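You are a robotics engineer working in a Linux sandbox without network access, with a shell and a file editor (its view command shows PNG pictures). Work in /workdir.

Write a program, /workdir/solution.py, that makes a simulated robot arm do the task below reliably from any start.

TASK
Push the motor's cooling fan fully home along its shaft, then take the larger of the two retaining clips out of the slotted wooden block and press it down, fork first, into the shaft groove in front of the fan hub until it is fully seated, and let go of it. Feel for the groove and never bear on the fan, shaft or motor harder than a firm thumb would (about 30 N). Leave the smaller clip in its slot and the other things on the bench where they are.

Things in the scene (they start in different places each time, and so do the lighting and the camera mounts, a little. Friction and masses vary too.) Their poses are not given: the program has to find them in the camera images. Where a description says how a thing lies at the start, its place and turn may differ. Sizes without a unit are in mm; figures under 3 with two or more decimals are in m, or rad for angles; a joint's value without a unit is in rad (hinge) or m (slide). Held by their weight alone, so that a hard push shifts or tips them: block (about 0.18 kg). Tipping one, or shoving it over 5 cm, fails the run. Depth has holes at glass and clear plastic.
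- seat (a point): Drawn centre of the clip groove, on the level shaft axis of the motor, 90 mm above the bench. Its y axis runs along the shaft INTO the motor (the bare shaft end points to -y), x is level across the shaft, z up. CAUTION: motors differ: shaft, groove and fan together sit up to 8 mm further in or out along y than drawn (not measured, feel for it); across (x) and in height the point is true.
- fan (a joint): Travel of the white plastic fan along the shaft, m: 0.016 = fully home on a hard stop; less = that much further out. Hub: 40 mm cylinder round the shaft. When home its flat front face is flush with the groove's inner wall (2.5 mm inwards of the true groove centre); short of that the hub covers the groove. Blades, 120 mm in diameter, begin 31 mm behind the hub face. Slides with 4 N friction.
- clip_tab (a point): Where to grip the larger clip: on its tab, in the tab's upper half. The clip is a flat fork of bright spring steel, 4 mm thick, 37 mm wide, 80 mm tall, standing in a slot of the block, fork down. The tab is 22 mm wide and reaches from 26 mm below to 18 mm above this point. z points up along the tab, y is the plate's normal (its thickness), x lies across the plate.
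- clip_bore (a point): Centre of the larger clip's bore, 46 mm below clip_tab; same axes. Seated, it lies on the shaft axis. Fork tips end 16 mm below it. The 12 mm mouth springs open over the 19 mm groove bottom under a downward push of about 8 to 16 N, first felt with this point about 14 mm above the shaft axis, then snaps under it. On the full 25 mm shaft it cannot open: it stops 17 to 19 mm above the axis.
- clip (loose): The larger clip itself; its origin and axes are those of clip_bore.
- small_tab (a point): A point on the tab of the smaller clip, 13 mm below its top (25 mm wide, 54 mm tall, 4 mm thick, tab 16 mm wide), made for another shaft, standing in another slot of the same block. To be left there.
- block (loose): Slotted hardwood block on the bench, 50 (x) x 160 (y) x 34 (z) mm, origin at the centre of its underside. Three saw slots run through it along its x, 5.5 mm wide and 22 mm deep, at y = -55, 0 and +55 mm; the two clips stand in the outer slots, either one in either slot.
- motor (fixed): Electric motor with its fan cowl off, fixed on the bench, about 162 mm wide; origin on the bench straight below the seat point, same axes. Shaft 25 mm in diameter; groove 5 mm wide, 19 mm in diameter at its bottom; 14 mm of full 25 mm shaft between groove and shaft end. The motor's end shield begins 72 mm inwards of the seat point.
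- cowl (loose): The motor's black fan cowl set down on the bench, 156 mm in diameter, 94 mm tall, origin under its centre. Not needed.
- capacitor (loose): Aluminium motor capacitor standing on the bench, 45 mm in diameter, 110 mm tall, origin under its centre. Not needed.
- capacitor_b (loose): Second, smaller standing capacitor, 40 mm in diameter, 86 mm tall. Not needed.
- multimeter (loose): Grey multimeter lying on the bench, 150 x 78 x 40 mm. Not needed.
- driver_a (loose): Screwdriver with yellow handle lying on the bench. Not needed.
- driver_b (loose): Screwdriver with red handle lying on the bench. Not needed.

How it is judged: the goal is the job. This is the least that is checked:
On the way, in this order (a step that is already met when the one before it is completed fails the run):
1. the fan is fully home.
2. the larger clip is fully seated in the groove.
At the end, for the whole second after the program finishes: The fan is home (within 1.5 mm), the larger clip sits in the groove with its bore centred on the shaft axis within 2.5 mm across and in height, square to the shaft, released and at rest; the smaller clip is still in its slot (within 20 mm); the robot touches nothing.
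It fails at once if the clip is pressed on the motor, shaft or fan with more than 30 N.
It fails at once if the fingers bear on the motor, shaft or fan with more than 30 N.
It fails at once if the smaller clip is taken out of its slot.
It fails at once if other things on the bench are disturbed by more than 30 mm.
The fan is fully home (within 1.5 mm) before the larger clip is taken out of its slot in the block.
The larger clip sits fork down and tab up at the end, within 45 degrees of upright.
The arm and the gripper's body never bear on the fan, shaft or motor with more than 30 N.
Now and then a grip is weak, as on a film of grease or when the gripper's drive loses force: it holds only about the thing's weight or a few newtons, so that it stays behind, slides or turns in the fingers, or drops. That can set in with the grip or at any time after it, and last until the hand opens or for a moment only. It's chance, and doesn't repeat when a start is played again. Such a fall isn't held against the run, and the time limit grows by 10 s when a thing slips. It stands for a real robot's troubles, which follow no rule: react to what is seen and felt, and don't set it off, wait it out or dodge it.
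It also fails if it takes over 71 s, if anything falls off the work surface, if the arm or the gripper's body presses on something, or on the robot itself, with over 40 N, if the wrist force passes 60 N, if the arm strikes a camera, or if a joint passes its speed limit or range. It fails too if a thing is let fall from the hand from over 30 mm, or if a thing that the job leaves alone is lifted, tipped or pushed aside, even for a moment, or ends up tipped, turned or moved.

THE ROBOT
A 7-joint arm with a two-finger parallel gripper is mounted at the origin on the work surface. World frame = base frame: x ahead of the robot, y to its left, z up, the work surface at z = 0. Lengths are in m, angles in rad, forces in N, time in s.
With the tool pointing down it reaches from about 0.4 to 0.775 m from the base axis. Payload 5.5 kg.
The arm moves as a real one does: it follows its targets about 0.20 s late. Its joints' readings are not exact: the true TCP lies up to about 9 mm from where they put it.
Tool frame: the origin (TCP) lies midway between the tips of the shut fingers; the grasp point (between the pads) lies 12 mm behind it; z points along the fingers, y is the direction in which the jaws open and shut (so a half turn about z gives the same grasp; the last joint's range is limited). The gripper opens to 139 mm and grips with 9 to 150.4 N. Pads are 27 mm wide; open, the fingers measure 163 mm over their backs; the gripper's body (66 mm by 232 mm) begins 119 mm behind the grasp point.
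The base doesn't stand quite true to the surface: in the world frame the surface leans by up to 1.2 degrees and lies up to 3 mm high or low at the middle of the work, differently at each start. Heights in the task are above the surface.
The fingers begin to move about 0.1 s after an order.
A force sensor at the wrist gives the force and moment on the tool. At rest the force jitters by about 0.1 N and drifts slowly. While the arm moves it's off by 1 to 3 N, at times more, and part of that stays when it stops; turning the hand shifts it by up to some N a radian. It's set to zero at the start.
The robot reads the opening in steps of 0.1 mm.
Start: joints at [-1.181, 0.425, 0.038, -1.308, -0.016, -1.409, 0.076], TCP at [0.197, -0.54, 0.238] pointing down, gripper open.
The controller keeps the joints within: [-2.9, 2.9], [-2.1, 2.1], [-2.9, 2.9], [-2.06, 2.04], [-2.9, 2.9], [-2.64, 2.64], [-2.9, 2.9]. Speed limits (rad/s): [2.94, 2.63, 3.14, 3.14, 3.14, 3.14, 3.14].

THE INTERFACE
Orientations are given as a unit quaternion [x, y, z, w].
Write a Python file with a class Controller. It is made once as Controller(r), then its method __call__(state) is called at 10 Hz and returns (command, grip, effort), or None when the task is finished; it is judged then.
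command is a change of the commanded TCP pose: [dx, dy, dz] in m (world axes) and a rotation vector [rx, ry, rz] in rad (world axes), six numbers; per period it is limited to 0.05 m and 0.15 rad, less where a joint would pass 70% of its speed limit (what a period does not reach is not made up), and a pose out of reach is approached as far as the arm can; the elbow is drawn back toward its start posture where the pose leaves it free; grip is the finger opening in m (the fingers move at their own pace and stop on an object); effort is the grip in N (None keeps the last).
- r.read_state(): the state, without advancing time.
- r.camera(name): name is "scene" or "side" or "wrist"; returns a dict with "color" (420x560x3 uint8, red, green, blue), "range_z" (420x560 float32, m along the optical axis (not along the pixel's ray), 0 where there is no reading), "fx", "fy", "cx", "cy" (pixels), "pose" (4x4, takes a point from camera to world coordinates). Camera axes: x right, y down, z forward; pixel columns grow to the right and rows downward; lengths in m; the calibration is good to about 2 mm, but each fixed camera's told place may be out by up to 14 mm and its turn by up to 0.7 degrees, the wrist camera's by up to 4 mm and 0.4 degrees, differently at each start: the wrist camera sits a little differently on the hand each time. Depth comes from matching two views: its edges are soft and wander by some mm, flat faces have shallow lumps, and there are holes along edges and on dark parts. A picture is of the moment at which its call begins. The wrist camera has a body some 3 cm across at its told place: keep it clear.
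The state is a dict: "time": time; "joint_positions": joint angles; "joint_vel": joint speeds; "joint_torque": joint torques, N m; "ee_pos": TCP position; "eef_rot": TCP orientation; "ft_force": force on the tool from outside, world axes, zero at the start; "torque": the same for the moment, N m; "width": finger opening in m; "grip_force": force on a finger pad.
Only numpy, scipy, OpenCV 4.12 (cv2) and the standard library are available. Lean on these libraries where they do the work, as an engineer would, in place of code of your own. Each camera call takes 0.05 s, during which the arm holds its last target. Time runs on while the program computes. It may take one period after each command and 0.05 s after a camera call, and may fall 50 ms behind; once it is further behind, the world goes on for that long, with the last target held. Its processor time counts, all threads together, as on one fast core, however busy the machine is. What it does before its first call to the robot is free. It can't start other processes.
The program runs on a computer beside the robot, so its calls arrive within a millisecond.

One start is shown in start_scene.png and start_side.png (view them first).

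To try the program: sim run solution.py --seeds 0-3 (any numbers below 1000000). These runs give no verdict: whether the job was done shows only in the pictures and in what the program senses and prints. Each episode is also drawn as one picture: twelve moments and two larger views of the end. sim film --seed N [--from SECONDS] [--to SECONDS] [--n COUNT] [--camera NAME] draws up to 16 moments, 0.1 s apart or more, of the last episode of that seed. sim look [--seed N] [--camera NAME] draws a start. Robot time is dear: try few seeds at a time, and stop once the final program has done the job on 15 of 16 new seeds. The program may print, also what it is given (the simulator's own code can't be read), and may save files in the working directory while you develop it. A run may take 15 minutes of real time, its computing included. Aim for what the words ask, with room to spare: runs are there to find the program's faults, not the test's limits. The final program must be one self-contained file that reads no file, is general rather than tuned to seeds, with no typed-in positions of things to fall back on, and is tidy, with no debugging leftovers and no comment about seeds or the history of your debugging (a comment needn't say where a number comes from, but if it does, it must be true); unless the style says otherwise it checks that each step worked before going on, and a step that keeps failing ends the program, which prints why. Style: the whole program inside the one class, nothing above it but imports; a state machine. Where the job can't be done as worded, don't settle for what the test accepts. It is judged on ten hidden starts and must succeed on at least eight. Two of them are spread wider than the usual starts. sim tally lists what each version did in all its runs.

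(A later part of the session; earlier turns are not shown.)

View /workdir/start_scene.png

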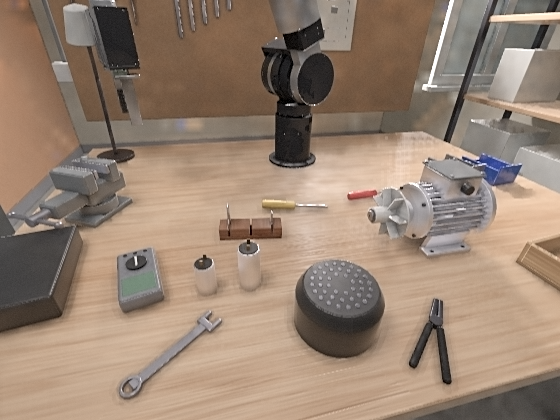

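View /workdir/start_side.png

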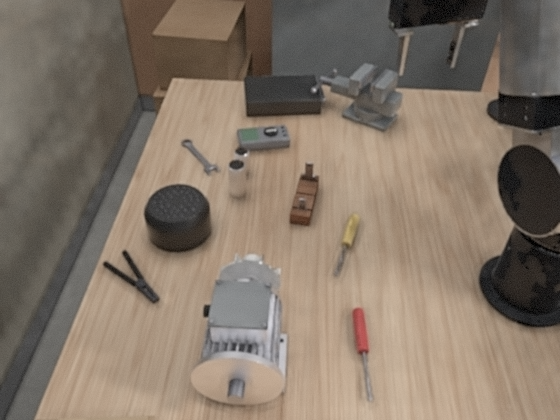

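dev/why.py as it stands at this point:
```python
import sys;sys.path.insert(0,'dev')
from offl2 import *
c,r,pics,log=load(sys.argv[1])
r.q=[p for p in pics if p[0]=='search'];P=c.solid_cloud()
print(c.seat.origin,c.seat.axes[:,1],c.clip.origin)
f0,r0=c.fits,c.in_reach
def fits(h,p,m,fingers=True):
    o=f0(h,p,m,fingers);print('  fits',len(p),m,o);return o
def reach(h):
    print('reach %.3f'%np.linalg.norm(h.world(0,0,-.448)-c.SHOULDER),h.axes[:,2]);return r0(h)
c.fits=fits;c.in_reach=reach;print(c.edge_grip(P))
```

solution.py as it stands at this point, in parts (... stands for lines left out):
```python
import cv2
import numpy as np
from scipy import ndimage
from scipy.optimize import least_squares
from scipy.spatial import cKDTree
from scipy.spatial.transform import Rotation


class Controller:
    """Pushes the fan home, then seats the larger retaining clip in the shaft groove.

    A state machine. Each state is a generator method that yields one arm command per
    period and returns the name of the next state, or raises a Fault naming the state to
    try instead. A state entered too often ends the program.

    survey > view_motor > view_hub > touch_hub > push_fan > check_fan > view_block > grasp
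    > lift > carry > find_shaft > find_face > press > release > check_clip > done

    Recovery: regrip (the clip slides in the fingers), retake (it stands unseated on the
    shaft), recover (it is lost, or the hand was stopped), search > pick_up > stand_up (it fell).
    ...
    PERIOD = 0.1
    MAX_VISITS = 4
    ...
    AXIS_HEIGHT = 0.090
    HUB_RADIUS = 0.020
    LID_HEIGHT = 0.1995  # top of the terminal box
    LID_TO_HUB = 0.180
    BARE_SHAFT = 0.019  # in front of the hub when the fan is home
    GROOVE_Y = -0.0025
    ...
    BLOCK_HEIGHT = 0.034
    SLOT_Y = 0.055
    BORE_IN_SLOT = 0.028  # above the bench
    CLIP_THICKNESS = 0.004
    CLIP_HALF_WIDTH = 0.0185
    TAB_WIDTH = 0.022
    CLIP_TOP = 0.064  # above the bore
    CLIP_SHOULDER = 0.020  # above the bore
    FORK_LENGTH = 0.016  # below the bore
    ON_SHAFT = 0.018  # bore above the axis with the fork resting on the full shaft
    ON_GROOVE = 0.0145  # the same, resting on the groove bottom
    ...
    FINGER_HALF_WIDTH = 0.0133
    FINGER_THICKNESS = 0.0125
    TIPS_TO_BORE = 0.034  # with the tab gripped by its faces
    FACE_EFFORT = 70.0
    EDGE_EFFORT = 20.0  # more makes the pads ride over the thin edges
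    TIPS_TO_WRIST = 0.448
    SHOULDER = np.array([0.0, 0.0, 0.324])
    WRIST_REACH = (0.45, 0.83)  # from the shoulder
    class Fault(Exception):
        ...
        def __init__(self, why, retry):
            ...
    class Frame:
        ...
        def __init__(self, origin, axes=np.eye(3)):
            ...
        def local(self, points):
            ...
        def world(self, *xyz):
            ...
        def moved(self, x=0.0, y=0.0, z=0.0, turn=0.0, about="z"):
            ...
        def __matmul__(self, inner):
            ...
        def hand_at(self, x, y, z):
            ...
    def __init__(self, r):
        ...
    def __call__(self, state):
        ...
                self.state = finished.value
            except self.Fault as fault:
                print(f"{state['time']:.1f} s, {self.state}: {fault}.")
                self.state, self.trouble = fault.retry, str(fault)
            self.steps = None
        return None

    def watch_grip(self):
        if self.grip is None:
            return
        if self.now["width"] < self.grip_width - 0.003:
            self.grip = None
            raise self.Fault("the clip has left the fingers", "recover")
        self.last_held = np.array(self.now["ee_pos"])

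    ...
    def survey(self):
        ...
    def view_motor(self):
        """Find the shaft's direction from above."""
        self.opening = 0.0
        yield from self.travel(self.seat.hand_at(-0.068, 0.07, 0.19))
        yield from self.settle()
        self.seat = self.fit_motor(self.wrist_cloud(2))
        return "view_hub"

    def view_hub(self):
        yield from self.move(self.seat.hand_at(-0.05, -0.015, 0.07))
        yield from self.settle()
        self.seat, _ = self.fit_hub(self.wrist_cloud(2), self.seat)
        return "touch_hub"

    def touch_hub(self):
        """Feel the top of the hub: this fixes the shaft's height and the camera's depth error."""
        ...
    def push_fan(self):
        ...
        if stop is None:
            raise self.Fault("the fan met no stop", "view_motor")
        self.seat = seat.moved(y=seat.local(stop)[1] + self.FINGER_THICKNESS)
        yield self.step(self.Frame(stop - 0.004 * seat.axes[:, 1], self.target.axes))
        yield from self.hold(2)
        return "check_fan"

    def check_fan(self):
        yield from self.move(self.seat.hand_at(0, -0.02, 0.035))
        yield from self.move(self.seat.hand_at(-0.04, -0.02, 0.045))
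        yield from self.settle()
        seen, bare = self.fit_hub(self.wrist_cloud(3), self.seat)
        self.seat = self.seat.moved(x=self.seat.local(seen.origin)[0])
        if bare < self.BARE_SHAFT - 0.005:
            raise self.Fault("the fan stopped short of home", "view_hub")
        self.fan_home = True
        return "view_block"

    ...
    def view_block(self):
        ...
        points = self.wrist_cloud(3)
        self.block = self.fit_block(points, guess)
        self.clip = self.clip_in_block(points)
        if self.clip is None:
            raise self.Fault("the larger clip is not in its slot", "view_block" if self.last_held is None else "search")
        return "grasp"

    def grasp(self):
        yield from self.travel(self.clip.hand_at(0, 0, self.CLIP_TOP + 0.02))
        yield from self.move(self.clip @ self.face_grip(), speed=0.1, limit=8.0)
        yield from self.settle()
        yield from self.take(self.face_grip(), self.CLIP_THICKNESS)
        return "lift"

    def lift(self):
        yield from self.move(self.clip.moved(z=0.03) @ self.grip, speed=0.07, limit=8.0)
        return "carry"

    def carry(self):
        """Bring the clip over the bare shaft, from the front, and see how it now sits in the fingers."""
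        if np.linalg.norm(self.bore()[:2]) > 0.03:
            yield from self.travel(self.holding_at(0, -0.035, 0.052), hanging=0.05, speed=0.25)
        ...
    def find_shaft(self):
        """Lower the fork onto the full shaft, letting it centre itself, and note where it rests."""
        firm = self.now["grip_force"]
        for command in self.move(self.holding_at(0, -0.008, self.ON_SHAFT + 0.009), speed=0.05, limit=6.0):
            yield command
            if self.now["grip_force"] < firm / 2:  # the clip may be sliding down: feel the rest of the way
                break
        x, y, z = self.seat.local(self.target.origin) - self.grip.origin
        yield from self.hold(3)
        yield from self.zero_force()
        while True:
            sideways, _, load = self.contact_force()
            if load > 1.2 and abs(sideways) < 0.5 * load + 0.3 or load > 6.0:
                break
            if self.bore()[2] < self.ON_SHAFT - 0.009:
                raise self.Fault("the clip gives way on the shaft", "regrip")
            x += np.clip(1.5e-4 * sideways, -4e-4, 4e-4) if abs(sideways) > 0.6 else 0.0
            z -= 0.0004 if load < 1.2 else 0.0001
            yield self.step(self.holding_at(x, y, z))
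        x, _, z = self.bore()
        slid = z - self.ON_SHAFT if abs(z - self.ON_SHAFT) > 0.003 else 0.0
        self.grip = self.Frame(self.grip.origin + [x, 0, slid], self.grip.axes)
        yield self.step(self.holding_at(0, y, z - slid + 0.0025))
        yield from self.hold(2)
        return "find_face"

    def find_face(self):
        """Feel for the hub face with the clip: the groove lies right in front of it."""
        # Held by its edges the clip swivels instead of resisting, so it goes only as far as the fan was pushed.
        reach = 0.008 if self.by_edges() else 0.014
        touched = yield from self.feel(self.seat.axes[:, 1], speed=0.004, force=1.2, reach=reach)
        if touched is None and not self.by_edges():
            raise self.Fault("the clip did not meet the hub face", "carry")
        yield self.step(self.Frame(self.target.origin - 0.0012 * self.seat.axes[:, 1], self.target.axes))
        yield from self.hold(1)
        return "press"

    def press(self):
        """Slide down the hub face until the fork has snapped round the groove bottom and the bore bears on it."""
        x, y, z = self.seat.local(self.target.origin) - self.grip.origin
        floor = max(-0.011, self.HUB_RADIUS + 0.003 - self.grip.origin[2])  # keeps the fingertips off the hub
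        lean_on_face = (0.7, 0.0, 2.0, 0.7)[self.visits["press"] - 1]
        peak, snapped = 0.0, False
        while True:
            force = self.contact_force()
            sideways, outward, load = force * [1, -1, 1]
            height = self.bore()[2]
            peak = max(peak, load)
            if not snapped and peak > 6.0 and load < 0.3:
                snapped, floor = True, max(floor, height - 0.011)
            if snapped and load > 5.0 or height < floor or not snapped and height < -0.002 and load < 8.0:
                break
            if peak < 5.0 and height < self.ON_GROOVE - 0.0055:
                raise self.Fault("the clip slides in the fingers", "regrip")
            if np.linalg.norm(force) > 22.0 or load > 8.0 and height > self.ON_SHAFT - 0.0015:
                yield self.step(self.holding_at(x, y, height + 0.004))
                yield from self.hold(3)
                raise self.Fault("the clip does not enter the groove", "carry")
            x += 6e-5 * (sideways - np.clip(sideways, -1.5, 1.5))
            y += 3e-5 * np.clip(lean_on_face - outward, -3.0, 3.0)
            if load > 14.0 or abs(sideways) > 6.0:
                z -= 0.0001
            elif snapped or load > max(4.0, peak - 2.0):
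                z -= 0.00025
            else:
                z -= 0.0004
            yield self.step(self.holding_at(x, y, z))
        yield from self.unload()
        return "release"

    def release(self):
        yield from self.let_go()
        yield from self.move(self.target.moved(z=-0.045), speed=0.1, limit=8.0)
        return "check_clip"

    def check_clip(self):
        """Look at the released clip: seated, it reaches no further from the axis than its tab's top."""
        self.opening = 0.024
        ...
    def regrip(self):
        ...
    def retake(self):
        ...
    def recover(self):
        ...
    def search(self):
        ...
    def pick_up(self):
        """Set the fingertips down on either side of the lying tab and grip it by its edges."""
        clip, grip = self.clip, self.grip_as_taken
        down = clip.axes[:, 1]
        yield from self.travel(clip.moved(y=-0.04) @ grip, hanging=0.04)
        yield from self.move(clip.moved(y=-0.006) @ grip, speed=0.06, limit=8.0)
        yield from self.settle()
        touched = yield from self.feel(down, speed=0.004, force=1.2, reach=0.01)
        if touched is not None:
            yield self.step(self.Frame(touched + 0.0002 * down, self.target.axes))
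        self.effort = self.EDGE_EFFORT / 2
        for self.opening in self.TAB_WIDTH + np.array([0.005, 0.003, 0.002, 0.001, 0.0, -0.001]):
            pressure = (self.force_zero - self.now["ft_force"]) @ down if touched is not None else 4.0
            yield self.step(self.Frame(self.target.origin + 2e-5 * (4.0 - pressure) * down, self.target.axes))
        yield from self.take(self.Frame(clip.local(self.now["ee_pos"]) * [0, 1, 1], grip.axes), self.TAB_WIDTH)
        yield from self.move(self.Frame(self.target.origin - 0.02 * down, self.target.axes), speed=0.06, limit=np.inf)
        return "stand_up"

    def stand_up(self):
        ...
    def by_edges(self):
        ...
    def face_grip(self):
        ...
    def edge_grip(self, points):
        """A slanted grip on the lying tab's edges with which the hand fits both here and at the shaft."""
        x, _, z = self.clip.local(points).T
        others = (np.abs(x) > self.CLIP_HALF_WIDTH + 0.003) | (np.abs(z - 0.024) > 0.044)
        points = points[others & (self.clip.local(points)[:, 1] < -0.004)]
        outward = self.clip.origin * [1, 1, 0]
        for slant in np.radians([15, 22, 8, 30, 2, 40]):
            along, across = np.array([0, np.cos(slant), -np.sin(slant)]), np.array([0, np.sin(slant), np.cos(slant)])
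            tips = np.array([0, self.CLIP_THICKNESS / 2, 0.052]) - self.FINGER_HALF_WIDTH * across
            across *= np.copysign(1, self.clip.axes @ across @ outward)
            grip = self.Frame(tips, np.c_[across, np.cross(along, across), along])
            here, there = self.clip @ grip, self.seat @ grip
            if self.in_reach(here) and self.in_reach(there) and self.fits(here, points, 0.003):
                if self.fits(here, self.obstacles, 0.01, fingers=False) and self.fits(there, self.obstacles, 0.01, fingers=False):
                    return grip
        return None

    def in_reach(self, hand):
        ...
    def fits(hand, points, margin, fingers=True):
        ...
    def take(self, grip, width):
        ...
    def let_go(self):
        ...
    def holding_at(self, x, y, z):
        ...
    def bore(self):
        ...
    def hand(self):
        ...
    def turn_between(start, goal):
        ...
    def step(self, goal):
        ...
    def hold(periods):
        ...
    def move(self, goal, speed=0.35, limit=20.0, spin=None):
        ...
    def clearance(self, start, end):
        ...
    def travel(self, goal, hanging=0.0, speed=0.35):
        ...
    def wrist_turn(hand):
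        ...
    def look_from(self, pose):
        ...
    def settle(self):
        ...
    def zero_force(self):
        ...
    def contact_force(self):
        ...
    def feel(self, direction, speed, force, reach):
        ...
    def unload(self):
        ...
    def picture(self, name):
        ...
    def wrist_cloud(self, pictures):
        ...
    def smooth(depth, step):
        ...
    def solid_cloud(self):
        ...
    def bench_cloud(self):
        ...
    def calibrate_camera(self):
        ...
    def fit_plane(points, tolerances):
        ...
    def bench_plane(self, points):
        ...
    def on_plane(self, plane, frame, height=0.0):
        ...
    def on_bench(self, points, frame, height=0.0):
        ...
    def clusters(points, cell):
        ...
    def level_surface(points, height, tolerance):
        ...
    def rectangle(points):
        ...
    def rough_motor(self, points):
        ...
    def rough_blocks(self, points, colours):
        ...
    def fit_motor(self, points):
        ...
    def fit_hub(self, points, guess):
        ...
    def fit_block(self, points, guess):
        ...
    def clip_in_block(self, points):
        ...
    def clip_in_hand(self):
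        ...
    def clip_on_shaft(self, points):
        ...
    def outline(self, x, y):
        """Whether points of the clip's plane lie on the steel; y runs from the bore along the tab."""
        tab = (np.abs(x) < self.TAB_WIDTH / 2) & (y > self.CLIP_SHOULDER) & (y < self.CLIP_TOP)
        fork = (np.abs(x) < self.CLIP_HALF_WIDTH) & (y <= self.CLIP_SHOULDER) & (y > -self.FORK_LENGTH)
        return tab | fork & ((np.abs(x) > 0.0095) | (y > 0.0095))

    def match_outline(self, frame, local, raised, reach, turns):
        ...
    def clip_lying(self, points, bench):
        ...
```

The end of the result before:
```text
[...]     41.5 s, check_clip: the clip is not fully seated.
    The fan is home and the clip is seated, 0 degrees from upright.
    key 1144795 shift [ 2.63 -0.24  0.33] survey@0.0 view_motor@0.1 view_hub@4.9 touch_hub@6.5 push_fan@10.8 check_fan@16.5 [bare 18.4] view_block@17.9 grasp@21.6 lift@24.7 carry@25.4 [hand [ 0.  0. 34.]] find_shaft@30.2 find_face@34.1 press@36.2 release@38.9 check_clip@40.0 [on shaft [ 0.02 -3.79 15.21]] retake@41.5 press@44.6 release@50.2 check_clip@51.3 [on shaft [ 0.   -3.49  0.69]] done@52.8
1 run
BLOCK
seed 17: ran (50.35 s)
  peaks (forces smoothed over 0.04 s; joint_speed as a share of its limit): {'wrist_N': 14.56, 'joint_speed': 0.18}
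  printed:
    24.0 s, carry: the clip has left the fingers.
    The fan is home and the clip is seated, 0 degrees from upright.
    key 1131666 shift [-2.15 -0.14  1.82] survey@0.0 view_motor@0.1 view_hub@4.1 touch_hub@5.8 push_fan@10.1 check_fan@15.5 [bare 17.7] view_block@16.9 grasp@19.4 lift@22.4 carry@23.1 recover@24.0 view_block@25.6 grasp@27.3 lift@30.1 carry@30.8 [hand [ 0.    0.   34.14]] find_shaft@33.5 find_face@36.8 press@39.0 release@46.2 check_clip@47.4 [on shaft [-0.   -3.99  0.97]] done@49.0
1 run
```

```bash
cd /workdir; python3 - <<'E'
s=open('solution.py').read()
def rep(a,b):
    global s
    assert s.count(a)==1,a
    s=s.replace(a,b)
rep('''        for self.opening in self.TAB_WIDTH + np.array([0.005, 0.003, 0.002, 0.001, 0.0, -0.001]):
''','''        for gap in (0.005, 0.003, 0.002, 0.001, 0.0, -0.001):  # close slowly, bearing lightly on the support
            self.opening = self.TAB_WIDTH + gap
''')
rep("so it goes only as far as the fan was pushed.","so it stops where the finger felt the face.")
rep('''        lean_on_face = (0.7, 0.0, 2.0, 0.7)[self.visits["press"] - 1]
''','''        lean_on_face = (0.7, 0.0, 2.0, 0.7)[self.visits["press"] - 1]  # another force for each try
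''')
rep('''            if snapped and load > 5.0 or height < floor or not snapped and height < -0.002 and load < 8.0:
                break
''','''            seated = snapped and load > 5.0
            overrun = height < floor or (not snapped and height < -0.002 and load < 8.0)
            if seated or overrun:  # the camera has the last word on either
                break
''')
rep("if np.linalg.norm(force) > 22.0 or load > 8.0 and height > self.ON_SHAFT - 0.0015:","if np.linalg.norm(force) > 22.0 or (load > 8.0 and height > self.ON_SHAFT - 0.0015):")
rep("if load > 1.2 and abs(sideways) < 0.5 * load + 0.3 or load > 6.0:","if load > 6.0 or (load > 1.2 and abs(sideways) < 0.5 * load + 0.3):")
rep("return tab | fork & ((np.abs(x) > 0.0095) | (y > 0.0095))","return tab | (fork & ((np.abs(x) > 0.0095) | (y > 0.0095)))")
rep('''        x, _, z = self.clip.local(points).T
        others = (np.abs(x) > self.CLIP_HALF_WIDTH + 0.003) | (np.abs(z - 0.024) > 0.044)
        points = points[others & (self.clip.local(points)[:, 1] < -0.004)]
''','''        x, y, z = self.clip.local(points).T
        beside_clip = (np.abs(x) > self.CLIP_HALF_WIDTH + 0.003) | (np.abs(z - 0.024) > 0.044)
        points = points[beside_clip & (y < -0.004)]
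''')
rep('''            if self.in_reach(here) and self.in_reach(there) and self.fits(here, points, 0.003):
                if self.fits(here, self.obstacles, 0.01, fingers=False) and self.fits(there, self.obstacles, 0.01, fingers=False):
                    return grip
''','''            if self.fits(here, points, 0.003) and all(
                self.in_reach(hand) and self.fits(hand, self.obstacles, 0.01, fingers=False) for hand in (here, there)
            ):
                return grip
''')
rep("    def view_hub(self):\n",'    def view_hub(self):\n        """Find the hub\'s front face from close by."""\n')
rep("    def check_fan(self):\n",'    def check_fan(self):\n        """See that the groove is uncovered, and take the closest look at the shaft\'s place."""\n')
rep("    def grasp(self):\n",'    def grasp(self):\n        """Grip the tab of the clip in its slot by its faces."""\n')
rep("    def lift(self):\n",'    def lift(self):\n        """Draw the fork straight out; watch_grip notices if the clip stays behind."""\n')
rep("    def release(self):\n",'    def release(self):\n        """Open the fingers a little and draw them back along their length."""\n')
rep("    def watch_grip(self):\n",'    def watch_grip(self):\n        """Every period: the fingers closing further means that the clip is gone."""\n')
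rep("A state entered too often ends the program.","A state entered too often, or the state \"failed\", ends the program.")
open('solution.py','w').write(s)
E
sed -n 1,420p solution.py; awk 'length>130' solution.py; python3 dev/why.py 1137549 | tail -1
```

```text
import cv2
import numpy as np
from scipy import ndimage
from scipy.optimize import least_squares
from scipy.spatial import cKDTree
from scipy.spatial.transform import Rotation


class Controller:
    """Pushes the fan home, then seats the larger retaining clip in the shaft groove.

    A state machine. Each state is a generator method that yields one arm command per
    period and returns the name of the next state, or raises a Fault naming the state to
    try instead. A state entered too often, or the state "failed", ends the program.

    survey > view_motor > view_hub > touch_hub > push_fan > check_fan > view_block > grasp
    > lift > carry > find_shaft > find_face > press > release > check_clip > done

    Recovery: regrip (the clip slides in the fingers), retake (it stands unseated on the
    shaft), recover (it is lost, or the hand was stopped), search > pick_up > stand_up (it fell).

    Frames: the seat frame lies on the shaft axis in the fan hub's front face, y into the
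    motor, z up. A clip frame lies in the clip's bore, y across the plate, z along the tab.
    Lengths are in m, forces in N, angles in rad.
    """

    PERIOD = 0.1
    MAX_VISITS = 4

    # Motor
    AXIS_HEIGHT = 0.090
    HUB_RADIUS = 0.020
    LID_HEIGHT = 0.1995  # top of the terminal box
    LID_TO_HUB = 0.180
    BARE_SHAFT = 0.019  # in front of the hub when the fan is home
    GROOVE_Y = -0.0025

    # Block and clip
    BLOCK_HEIGHT = 0.034
    SLOT_Y = 0.055
    BORE_IN_SLOT = 0.028  # above the bench
    CLIP_THICKNESS = 0.004
    CLIP_HALF_WIDTH = 0.0185
    TAB_WIDTH = 0.022
    CLIP_TOP = 0.064  # above the bore
    CLIP_SHOULDER = 0.020  # above the bore
    FORK_LENGTH = 0.016  # below the bore
    ON_SHAFT = 0.018  # bore above the axis with the fork resting on the full shaft
    ON_GROOVE = 0.0145  # the same, resting on the groove bottom

    # Hand and arm
    FINGER_HALF_WIDTH = 0.0133
    FINGER_THICKNESS = 0.0125
    TIPS_TO_BORE = 0.034  # with the tab gripped by its faces
    FACE_EFFORT = 70.0
    EDGE_EFFORT = 20.0  # more makes the pads ride over the thin edges
    TIPS_TO_WRIST = 0.448
    SHOULDER = np.array([0.0, 0.0, 0.324])
    WRIST_REACH = (0.45, 0.83)  # from the shoulder

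    class Fault(Exception):
        """A step did not work; the machine goes on from the state named in retry."""

        def __init__(self, why, retry):
            super().__init__(why)
            self.retry = retry

    class Frame:
        """An origin and three axes (the matrix's columns)."""

        def __init__(self, origin, axes=np.eye(3)):
            self.origin, self.axes = np.array(origin, float), np.array(axes, float)

        def local(self, points):
            return (points - self.origin) @ self.axes

        def world(self, *xyz):
            return self.origin + self.axes @ xyz

        def moved(self, x=0.0, y=0.0, z=0.0, turn=0.0, about="z"):
            return type(self)(self.world(x, y, z), self.axes @ Rotation.from_euler(about, turn).as_matrix())

        def __matmul__(self, inner):
            return type(self)(self.world(*inner.origin), self.axes @ inner.axes)

        def hand_at(self, x, y, z):
            """The hand pointing down this frame's z axis, its jaws opening along y."""
            return type(self)(self.world(x, y, z), self.axes * [1, -1, -1])

    def __init__(self, r):
        self.robot = r
        self.now = r.read_state()
        self.state, self.steps = "survey", None
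        self.visits, self.trouble = {}, "no fault was recorded"
        self.target = self.hand()  # commanded hand pose
        self.opening, self.effort = self.now["width"], self.FACE_EFFORT
        self.camera_shift = np.zeros(3)  # wrist camera's mounting error, hand axes
        self.force_zero = np.zeros(3)
        self.fan_home = False
        self.grip = None  # hand pose in the clip's frame while the clip is held
        self.grip_as_taken, self.grip_width = None, self.CLIP_THICKNESS
        self.seat = self.block = self.clip = None
        self.block_guesses, self.obstacles = [], np.zeros((0, 3))
        self.last_held = None  # where the clip was last in the hand

    def __call__(self, state):
        self.now = state
        while self.state != "done":
            if self.steps is None:
                self.visits[self.state] = self.visits.get(self.state, 0) + 1
                if self.state == "failed" or self.visits[self.state] > self.MAX_VISITS:
                    print(f"Giving up: {self.trouble}.")
                    return None
                self.steps = getattr(self, self.state)()
            try:
                self.watch_grip()
                return next(self.steps), self.opening, self.effort
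            except StopIteration as finished:
                self.state = finished.value
            except self.Fault as fault:
                print(f"{state['time']:.1f} s, {self.state}: {fault}.")
                self.state, self.trouble = fault.retry, str(fault)
            self.steps = None
        return None

    def watch_grip(self):
        """Every period: the fingers closing further means that the clip is gone."""
        if self.grip is None:
            return
        if self.now["width"] < self.grip_width - 0.003:
            self.grip = None
            raise self.Fault("the clip has left the fingers", "recover")
        self.last_held = np.array(self.now["ee_pos"])

    # ------------------------------------------------------------ states: the fan

    def survey(self):
        """Calibrate the wrist camera and place motor and block roughly with the fixed cameras."""
        yield from self.hold(1)
        self.calibrate_camera()
        points, colours = self.bench_cloud()
        self.obstacles = points[points[:, 2] > 0.05][::2]
        self.seat = self.rough_motor(points)
        self.block_guesses = self.rough_blocks(points, colours)
        return "view_motor"

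    def view_motor(self):
        """Find the shaft's direction from above."""
        self.opening = 0.0
        yield from self.travel(self.seat.hand_at(-0.068, 0.07, 0.19))
        yield from self.settle()
        self.seat = self.fit_motor(self.wrist_cloud(2))
        return "view_hub"

    def view_hub(self):
        """Find the hub's front face from close by."""
        yield from self.move(self.seat.hand_at(-0.05, -0.015, 0.07))
        yield from self.settle()
        self.seat, _ = self.fit_hub(self.wrist_cloud(2), self.seat)
        return "touch_hub"

    def touch_hub(self):
        """Feel the top of the hub: this fixes the shaft's height and the camera's depth error."""
        seat = self.seat
        yield from self.move(seat.hand_at(0, 0.004, 0.045))
        yield from self.move(seat.hand_at(0, 0.004, self.HUB_RADIUS + 0.007), speed=0.06)
        yield from self.settle()
        touched = yield from self.feel(-seat.axes[:, 2], speed=0.004, force=2.0, reach=0.015)
        if touched is None:
            raise self.Fault("the hub is not where it was seen", "view_motor")
        error = seat.local(touched)[2] - self.HUB_RADIUS
        self.seat = seat.moved(z=error)
        self.camera_shift[2] -= error
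        yield self.step(self.seat.hand_at(0, 0.004, self.HUB_RADIUS + 0.004))
        return "push_fan"

    def push_fan(self):
        """Push the hub face, just above the shaft, with the back of a finger until it stops."""
        seat, start = self.seat, -self.FINGER_THICKNESS - 0.005
        yield from self.move(seat.hand_at(0, start, self.HUB_RADIUS + 0.005))
        yield from self.move(seat.hand_at(0, start, self.HUB_RADIUS - 0.0047), speed=0.03, limit=6.0)
        yield from self.settle()
        stop = yield from self.feel(seat.axes[:, 1], speed=0.006, force=11.0, reach=0.032)
        if stop is None:
            raise self.Fault("the fan met no stop", "view_motor")
        self.seat = seat.moved(y=seat.local(stop)[1] + self.FINGER_THICKNESS)
        yield self.step(self.Frame(stop - 0.004 * seat.axes[:, 1], self.target.axes))
        yield from self.hold(2)
        return "check_fan"

    def check_fan(self):
        """See that the groove is uncovered, and take the closest look at the shaft's place."""
        yield from self.move(self.seat.hand_at(0, -0.02, 0.035))
        yield from self.move(self.seat.hand_at(-0.04, -0.02, 0.045))
        yield from self.settle()
        seen, bare = self.fit_hub(self.wrist_cloud(3), self.seat)
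        self.seat = self.seat.moved(x=self.seat.local(seen.origin)[0])
        if bare < self.BARE_SHAFT - 0.005:
            raise self.Fault("the fan stopped short of home", "view_hub")
        self.fan_home = True
        return "view_block"

    # ----------------------------------------------------------- states: the clip

    def view_block(self):
        """Find the block and the larger clip; failing that, look from higher up and at the next guesses."""
        retries = 0 if self.block else self.visits["view_block"] - 1
        guess = self.block or self.block_guesses[max(0, retries - 1) % len(self.block_guesses)]
        self.opening = 0.03
        yield from self.look_from(guess.hand_at(-0.06, 0, 0.24 if retries else 0.15))
        points = self.wrist_cloud(3)
        self.block = self.fit_block(points, guess)
        self.clip = self.clip_in_block(points)
        if self.clip is None:
            raise self.Fault("the larger clip is not in its slot", "view_block" if self.last_held is None else "search")
        return "grasp"

    def grasp(self):
        """Grip the tab of the clip in its slot by its faces."""
        yield from self.travel(self.clip.hand_at(0, 0, self.CLIP_TOP + 0.02))
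        yield from self.move(self.clip @ self.face_grip(), speed=0.1, limit=8.0)
        yield from self.settle()
        yield from self.take(self.face_grip(), self.CLIP_THICKNESS)
        return "lift"

    def lift(self):
        """Draw the fork straight out; watch_grip notices if the clip stays behind."""
        yield from self.move(self.clip.moved(z=0.03) @ self.grip, speed=0.07, limit=8.0)
        return "carry"

    def carry(self):
        """Bring the clip over the bare shaft, from the front, and see how it now sits in the fingers."""
        if np.linalg.norm(self.bore()[:2]) > 0.03:
            yield from self.travel(self.holding_at(0, -0.035, 0.052), hanging=0.05, speed=0.25)
        yield from self.move(self.holding_at(0, -0.008, 0.047))
        yield from self.hold(2)
        if not self.by_edges():
            self.grip = self.clip_in_hand()
        return "find_shaft"

    def find_shaft(self):
        """Lower the fork onto the full shaft, letting it centre itself, and note where it rests."""
        firm = self.now["grip_force"]
        for command in self.move(self.holding_at(0, -0.008, self.ON_SHAFT + 0.009), speed=0.05, limit=6.0):
            yield command
            if self.now["grip_force"] < firm / 2:  # the clip may be sliding down: feel the rest of the way
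                break
        x, y, z = self.seat.local(self.target.origin) - self.grip.origin
        yield from self.hold(3)
        yield from self.zero_force()
        while True:
            sideways, _, load = self.contact_force()
            if load > 6.0 or (load > 1.2 and abs(sideways) < 0.5 * load + 0.3):
                break
            if self.bore()[2] < self.ON_SHAFT - 0.009:
                raise self.Fault("the clip gives way on the shaft", "regrip")
            x += np.clip(1.5e-4 * sideways, -4e-4, 4e-4) if abs(sideways) > 0.6 else 0.0
            z -= 0.0004 if load < 1.2 else 0.0001
            yield self.step(self.holding_at(x, y, z))
        x, _, z = self.bore()
        slid = z - self.ON_SHAFT if abs(z - self.ON_SHAFT) > 0.003 else 0.0
        self.grip = self.Frame(self.grip.origin + [x, 0, slid], self.grip.axes)
        yield self.step(self.holding_at(0, y, z - slid + 0.0025))
        yield from self.hold(2)
        return "find_face"

    def find_face(self):
        """Feel for the hub face with the clip: the groove lies right in front of it."""
        # Held by its edges the clip swivels instead of resisting, so it stops where the finger felt the face.
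        reach = 0.008 if self.by_edges() else 0.014
        touched = yield from self.feel(self.seat.axes[:, 1], speed=0.004, force=1.2, reach=reach)
        if touched is None and not self.by_edges():
            raise self.Fault("the clip did not meet the hub face", "carry")
        yield self.step(self.Frame(self.target.origin - 0.0012 * self.seat.axes[:, 1], self.target.axes))
        yield from self.hold(1)
        return "press"

    def press(self):
        """Slide down the hub face until the fork has snapped round the groove bottom and the bore bears on it."""
        x, y, z = self.seat.local(self.target.origin) - self.grip.origin
        floor = max(-0.011, self.HUB_RADIUS + 0.003 - self.grip.origin[2])  # keeps the fingertips off the hub
        lean_on_face = (0.7, 0.0, 2.0, 0.7)[self.visits["press"] - 1]  # another force for each try
        peak, snapped = 0.0, False
        while True:
            force = self.contact_force()
            sideways, outward, load = force * [1, -1, 1]
            height = self.bore()[2]
            peak = max(peak, load)
            if not snapped and peak > 6.0 and load < 0.3:
                snapped, floor = True, max(floor, height - 0.011)
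            seated = snapped and load > 5.0
            overrun = height < floor or (not snapped and height < -0.002 and load < 8.0)
            if seated or overrun:  # the camera has the last word on either
                break
            if peak < 5.0 and height < self.ON_GROOVE - 0.0055:
                raise self.Fault("the clip slides in the fingers", "regrip")
            if np.linalg.norm(force) > 22.0 or (load > 8.0 and height > self.ON_SHAFT - 0.0015):
                yield self.step(self.holding_at(x, y, height + 0.004))
                yield from self.hold(3)
                raise self.Fault("the clip does not enter the groove", "carry")
            x += 6e-5 * (sideways - np.clip(sideways, -1.5, 1.5))
            y += 3e-5 * np.clip(lean_on_face - outward, -3.0, 3.0)
            if load > 14.0 or abs(sideways) > 6.0:
                z -= 0.0001
            elif snapped or load > max(4.0, peak - 2.0):
                z -= 0.00025
            else:
                z -= 0.0004
            yield self.step(self.holding_at(x, y, z))
        yield from self.unload()
        return "release"

    def release(self):
        """Open the fingers a little and draw them back along their length."""
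        yield from self.let_go()
        yield from self.move(self.target.moved(z=-0.045), speed=0.1, limit=8.0)
        return "check_clip"

    def check_clip(self):
        """Look at the released clip: seated, it reaches no further from the axis than its tab's top."""
        self.opening = 0.024
        yield from self.look_from(self.seat.hand_at(-0.06, -0.05, 0.1))
        self.clip = self.clip_on_shaft(self.wrist_cloud(2))
        if self.clip is None:
            raise self.Fault("the clip is not on the shaft", "search")
        x, _, z = self.seat.local(self.clip.origin)
        if np.hypot(x, z) > 0.004:
            raise self.Fault("the clip is not fully seated", "retake")
        lean = np.degrees(np.arccos(min(1.0, self.clip.axes[:, 2] @ self.seat.axes[:, 2])))
        if lean > 40:
            raise self.Fault(f"the clip is seated but leans by {lean:.0f} degrees", "failed")
        print(f"The fan is home and the clip is seated, {lean:.0f} degrees from upright.")
        return "done"

    # ----------------------------------------------------------- states: recovery

    def regrip(self):
        """Take a fresh hold of the clip while its fork rests on the shaft or in the groove."""
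        x, y, _ = self.bore()
        in_groove = abs(y - self.GROOVE_Y) < 0.002
        clip = self.seat.moved(x, y, self.ON_GROOVE if in_groove else self.ON_SHAFT)
        yield from self.let_go()
        yield from self.move(clip @ self.grip_as_taken, speed=0.05, limit=8.0)
        yield from self.settle()
        yield from self.zero_force()
        yield from self.take(self.grip_as_taken, self.grip_width)
        return "press" if in_groove else "find_shaft"

    def retake(self):
        """Grip the clip that stands unseated: press on if it is upright in the groove, else start again."""
        x, _, z = self.seat.local(self.clip.origin)
        in_groove = z < self.ON_GROOVE + 0.002 and abs(x) < 0.0015
        if in_groove:
            self.clip = self.seat.moved(0, self.GROOVE_Y, z)
        yield from self.travel(self.clip.hand_at(0, 0, self.CLIP_TOP + 0.02))
        yield from self.move(self.clip @ self.face_grip(), speed=0.06, limit=6.0)
        yield from self.settle()
        yield from self.zero_force()
        yield from self.take(self.face_grip(), self.CLIP_THICKNESS)
        return "press" if in_groove else "lift"

    def recover(self):
        """Draw back, then carry on from wherever the clip now is."""
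        yield from self.settle()
        if self.grip is None and self.fan_home:
            self.opening = max(self.now["width"], self.grip_width) + 0.012
            yield from self.hold(2)
        yield from self.move(self.Frame(self.target.origin + [0, 0, 0.04], self.target.axes), speed=0.1, limit=np.inf)
        if not self.fan_home:
            return "view_motor"
        if self.grip is not None:
            return "carry"
        if self.last_held is None or np.linalg.norm(self.block.local(self.last_held)[:2]) < 0.09:
            return "view_block"
        return "check_clip" if np.linalg.norm(self.seat.local(self.last_held)[:2]) < 0.03 else "search"

    def search(self):
        """Look for the fallen clip, first right below where it was last held, then around."""
        self.opening = self.TAB_WIDTH + 0.01
        x, y, _ = self.seat.local(self.last_held)
        dx, dy = ((0, 0), (-0.12, 0), (0.12, 0), (0, -0.12))[self.visits["search"] - 1]
        spot = self.seat.moved(x + dx, min(y + dy, -0.06), -self.AXIS_HEIGHT)
        yield from self.look_from(spot.hand_at(-0.06, 0, 0.2))
        points = self.wrist_cloud(2)
        self.clip = self.clip_lying(points, self.on_bench(points, spot))
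        if self.clip is None:
            raise self.Fault("the fallen clip is not in view", "search")
        self.grip_as_taken = self.edge_grip(self.solid_cloud())
        if self.grip_as_taken is None:
            raise self.Fault("the fallen clip lies where the hand cannot take it", "failed")
        return "pick_up"

    def pick_up(self):
        """Set the fingertips down on either side of the lying tab and grip it by its edges."""
        clip, grip = self.clip, self.grip_as_taken
        down = clip.axes[:, 1]
        yield from self.travel(clip.moved(y=-0.04) @ grip, hanging=0.04)
        yield from self.move(clip.moved(y=-0.006) @ grip, speed=0.06, limit=8.0)
        yield from self.settle()
        touched = yield from self.feel(down, speed=0.004, force=1.2, reach=0.01)
        if touched is not None:
            yield self.step(self.Frame(touched + 0.0002 * down, self.target.axes))
        self.effort = self.EDGE_EFFORT / 2
        for gap in (0.005, 0.003, 0.002, 0.001, 0.0, -0.001):  # close slowly, bearing lightly on the support
            self.opening = self.TAB_WIDTH + gap
            pressure = (self.force_zero - self.now["ft_force"]) @ down if touched is not None else 4.0
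            yield self.step(self.Frame(self.target.origin + 2e-5 * (4.0 - pressure) * down, self.target.axes))
        yield from self.take(self.Frame(clip.local(self.now["ee_pos"]) * [0, 1, 1], grip.axes), self.TAB_WIDTH)
        yield from self.move(self.Frame(self.target.origin - 0.02 * down, self.target.axes), speed=0.06, limit=np.inf)
        return "stand_up"

    def stand_up(self):
        """Lift the clip clear, point its tab at the motor, then swing it fork down."""
        upright = self.seat.moved(0, -0.06, 0.11)
        yield from self.travel(upright.moved(z=0.03, turn=-np.pi / 2, about="x") @ self.grip, hanging=0.04)
        yield from self.move(upright @ self.grip)
        yield from self.settle()
        return "carry"

    # ------------------------------------------------------------------ gripping
        if np.linalg.norm(hand.origin - self.target.origin) > 0.003 or np.linalg.norm(self.turn_between(hand, self.target)) > 0.015:
<solution.Controller.Frame object at 0x7f3d32db96a0>
```

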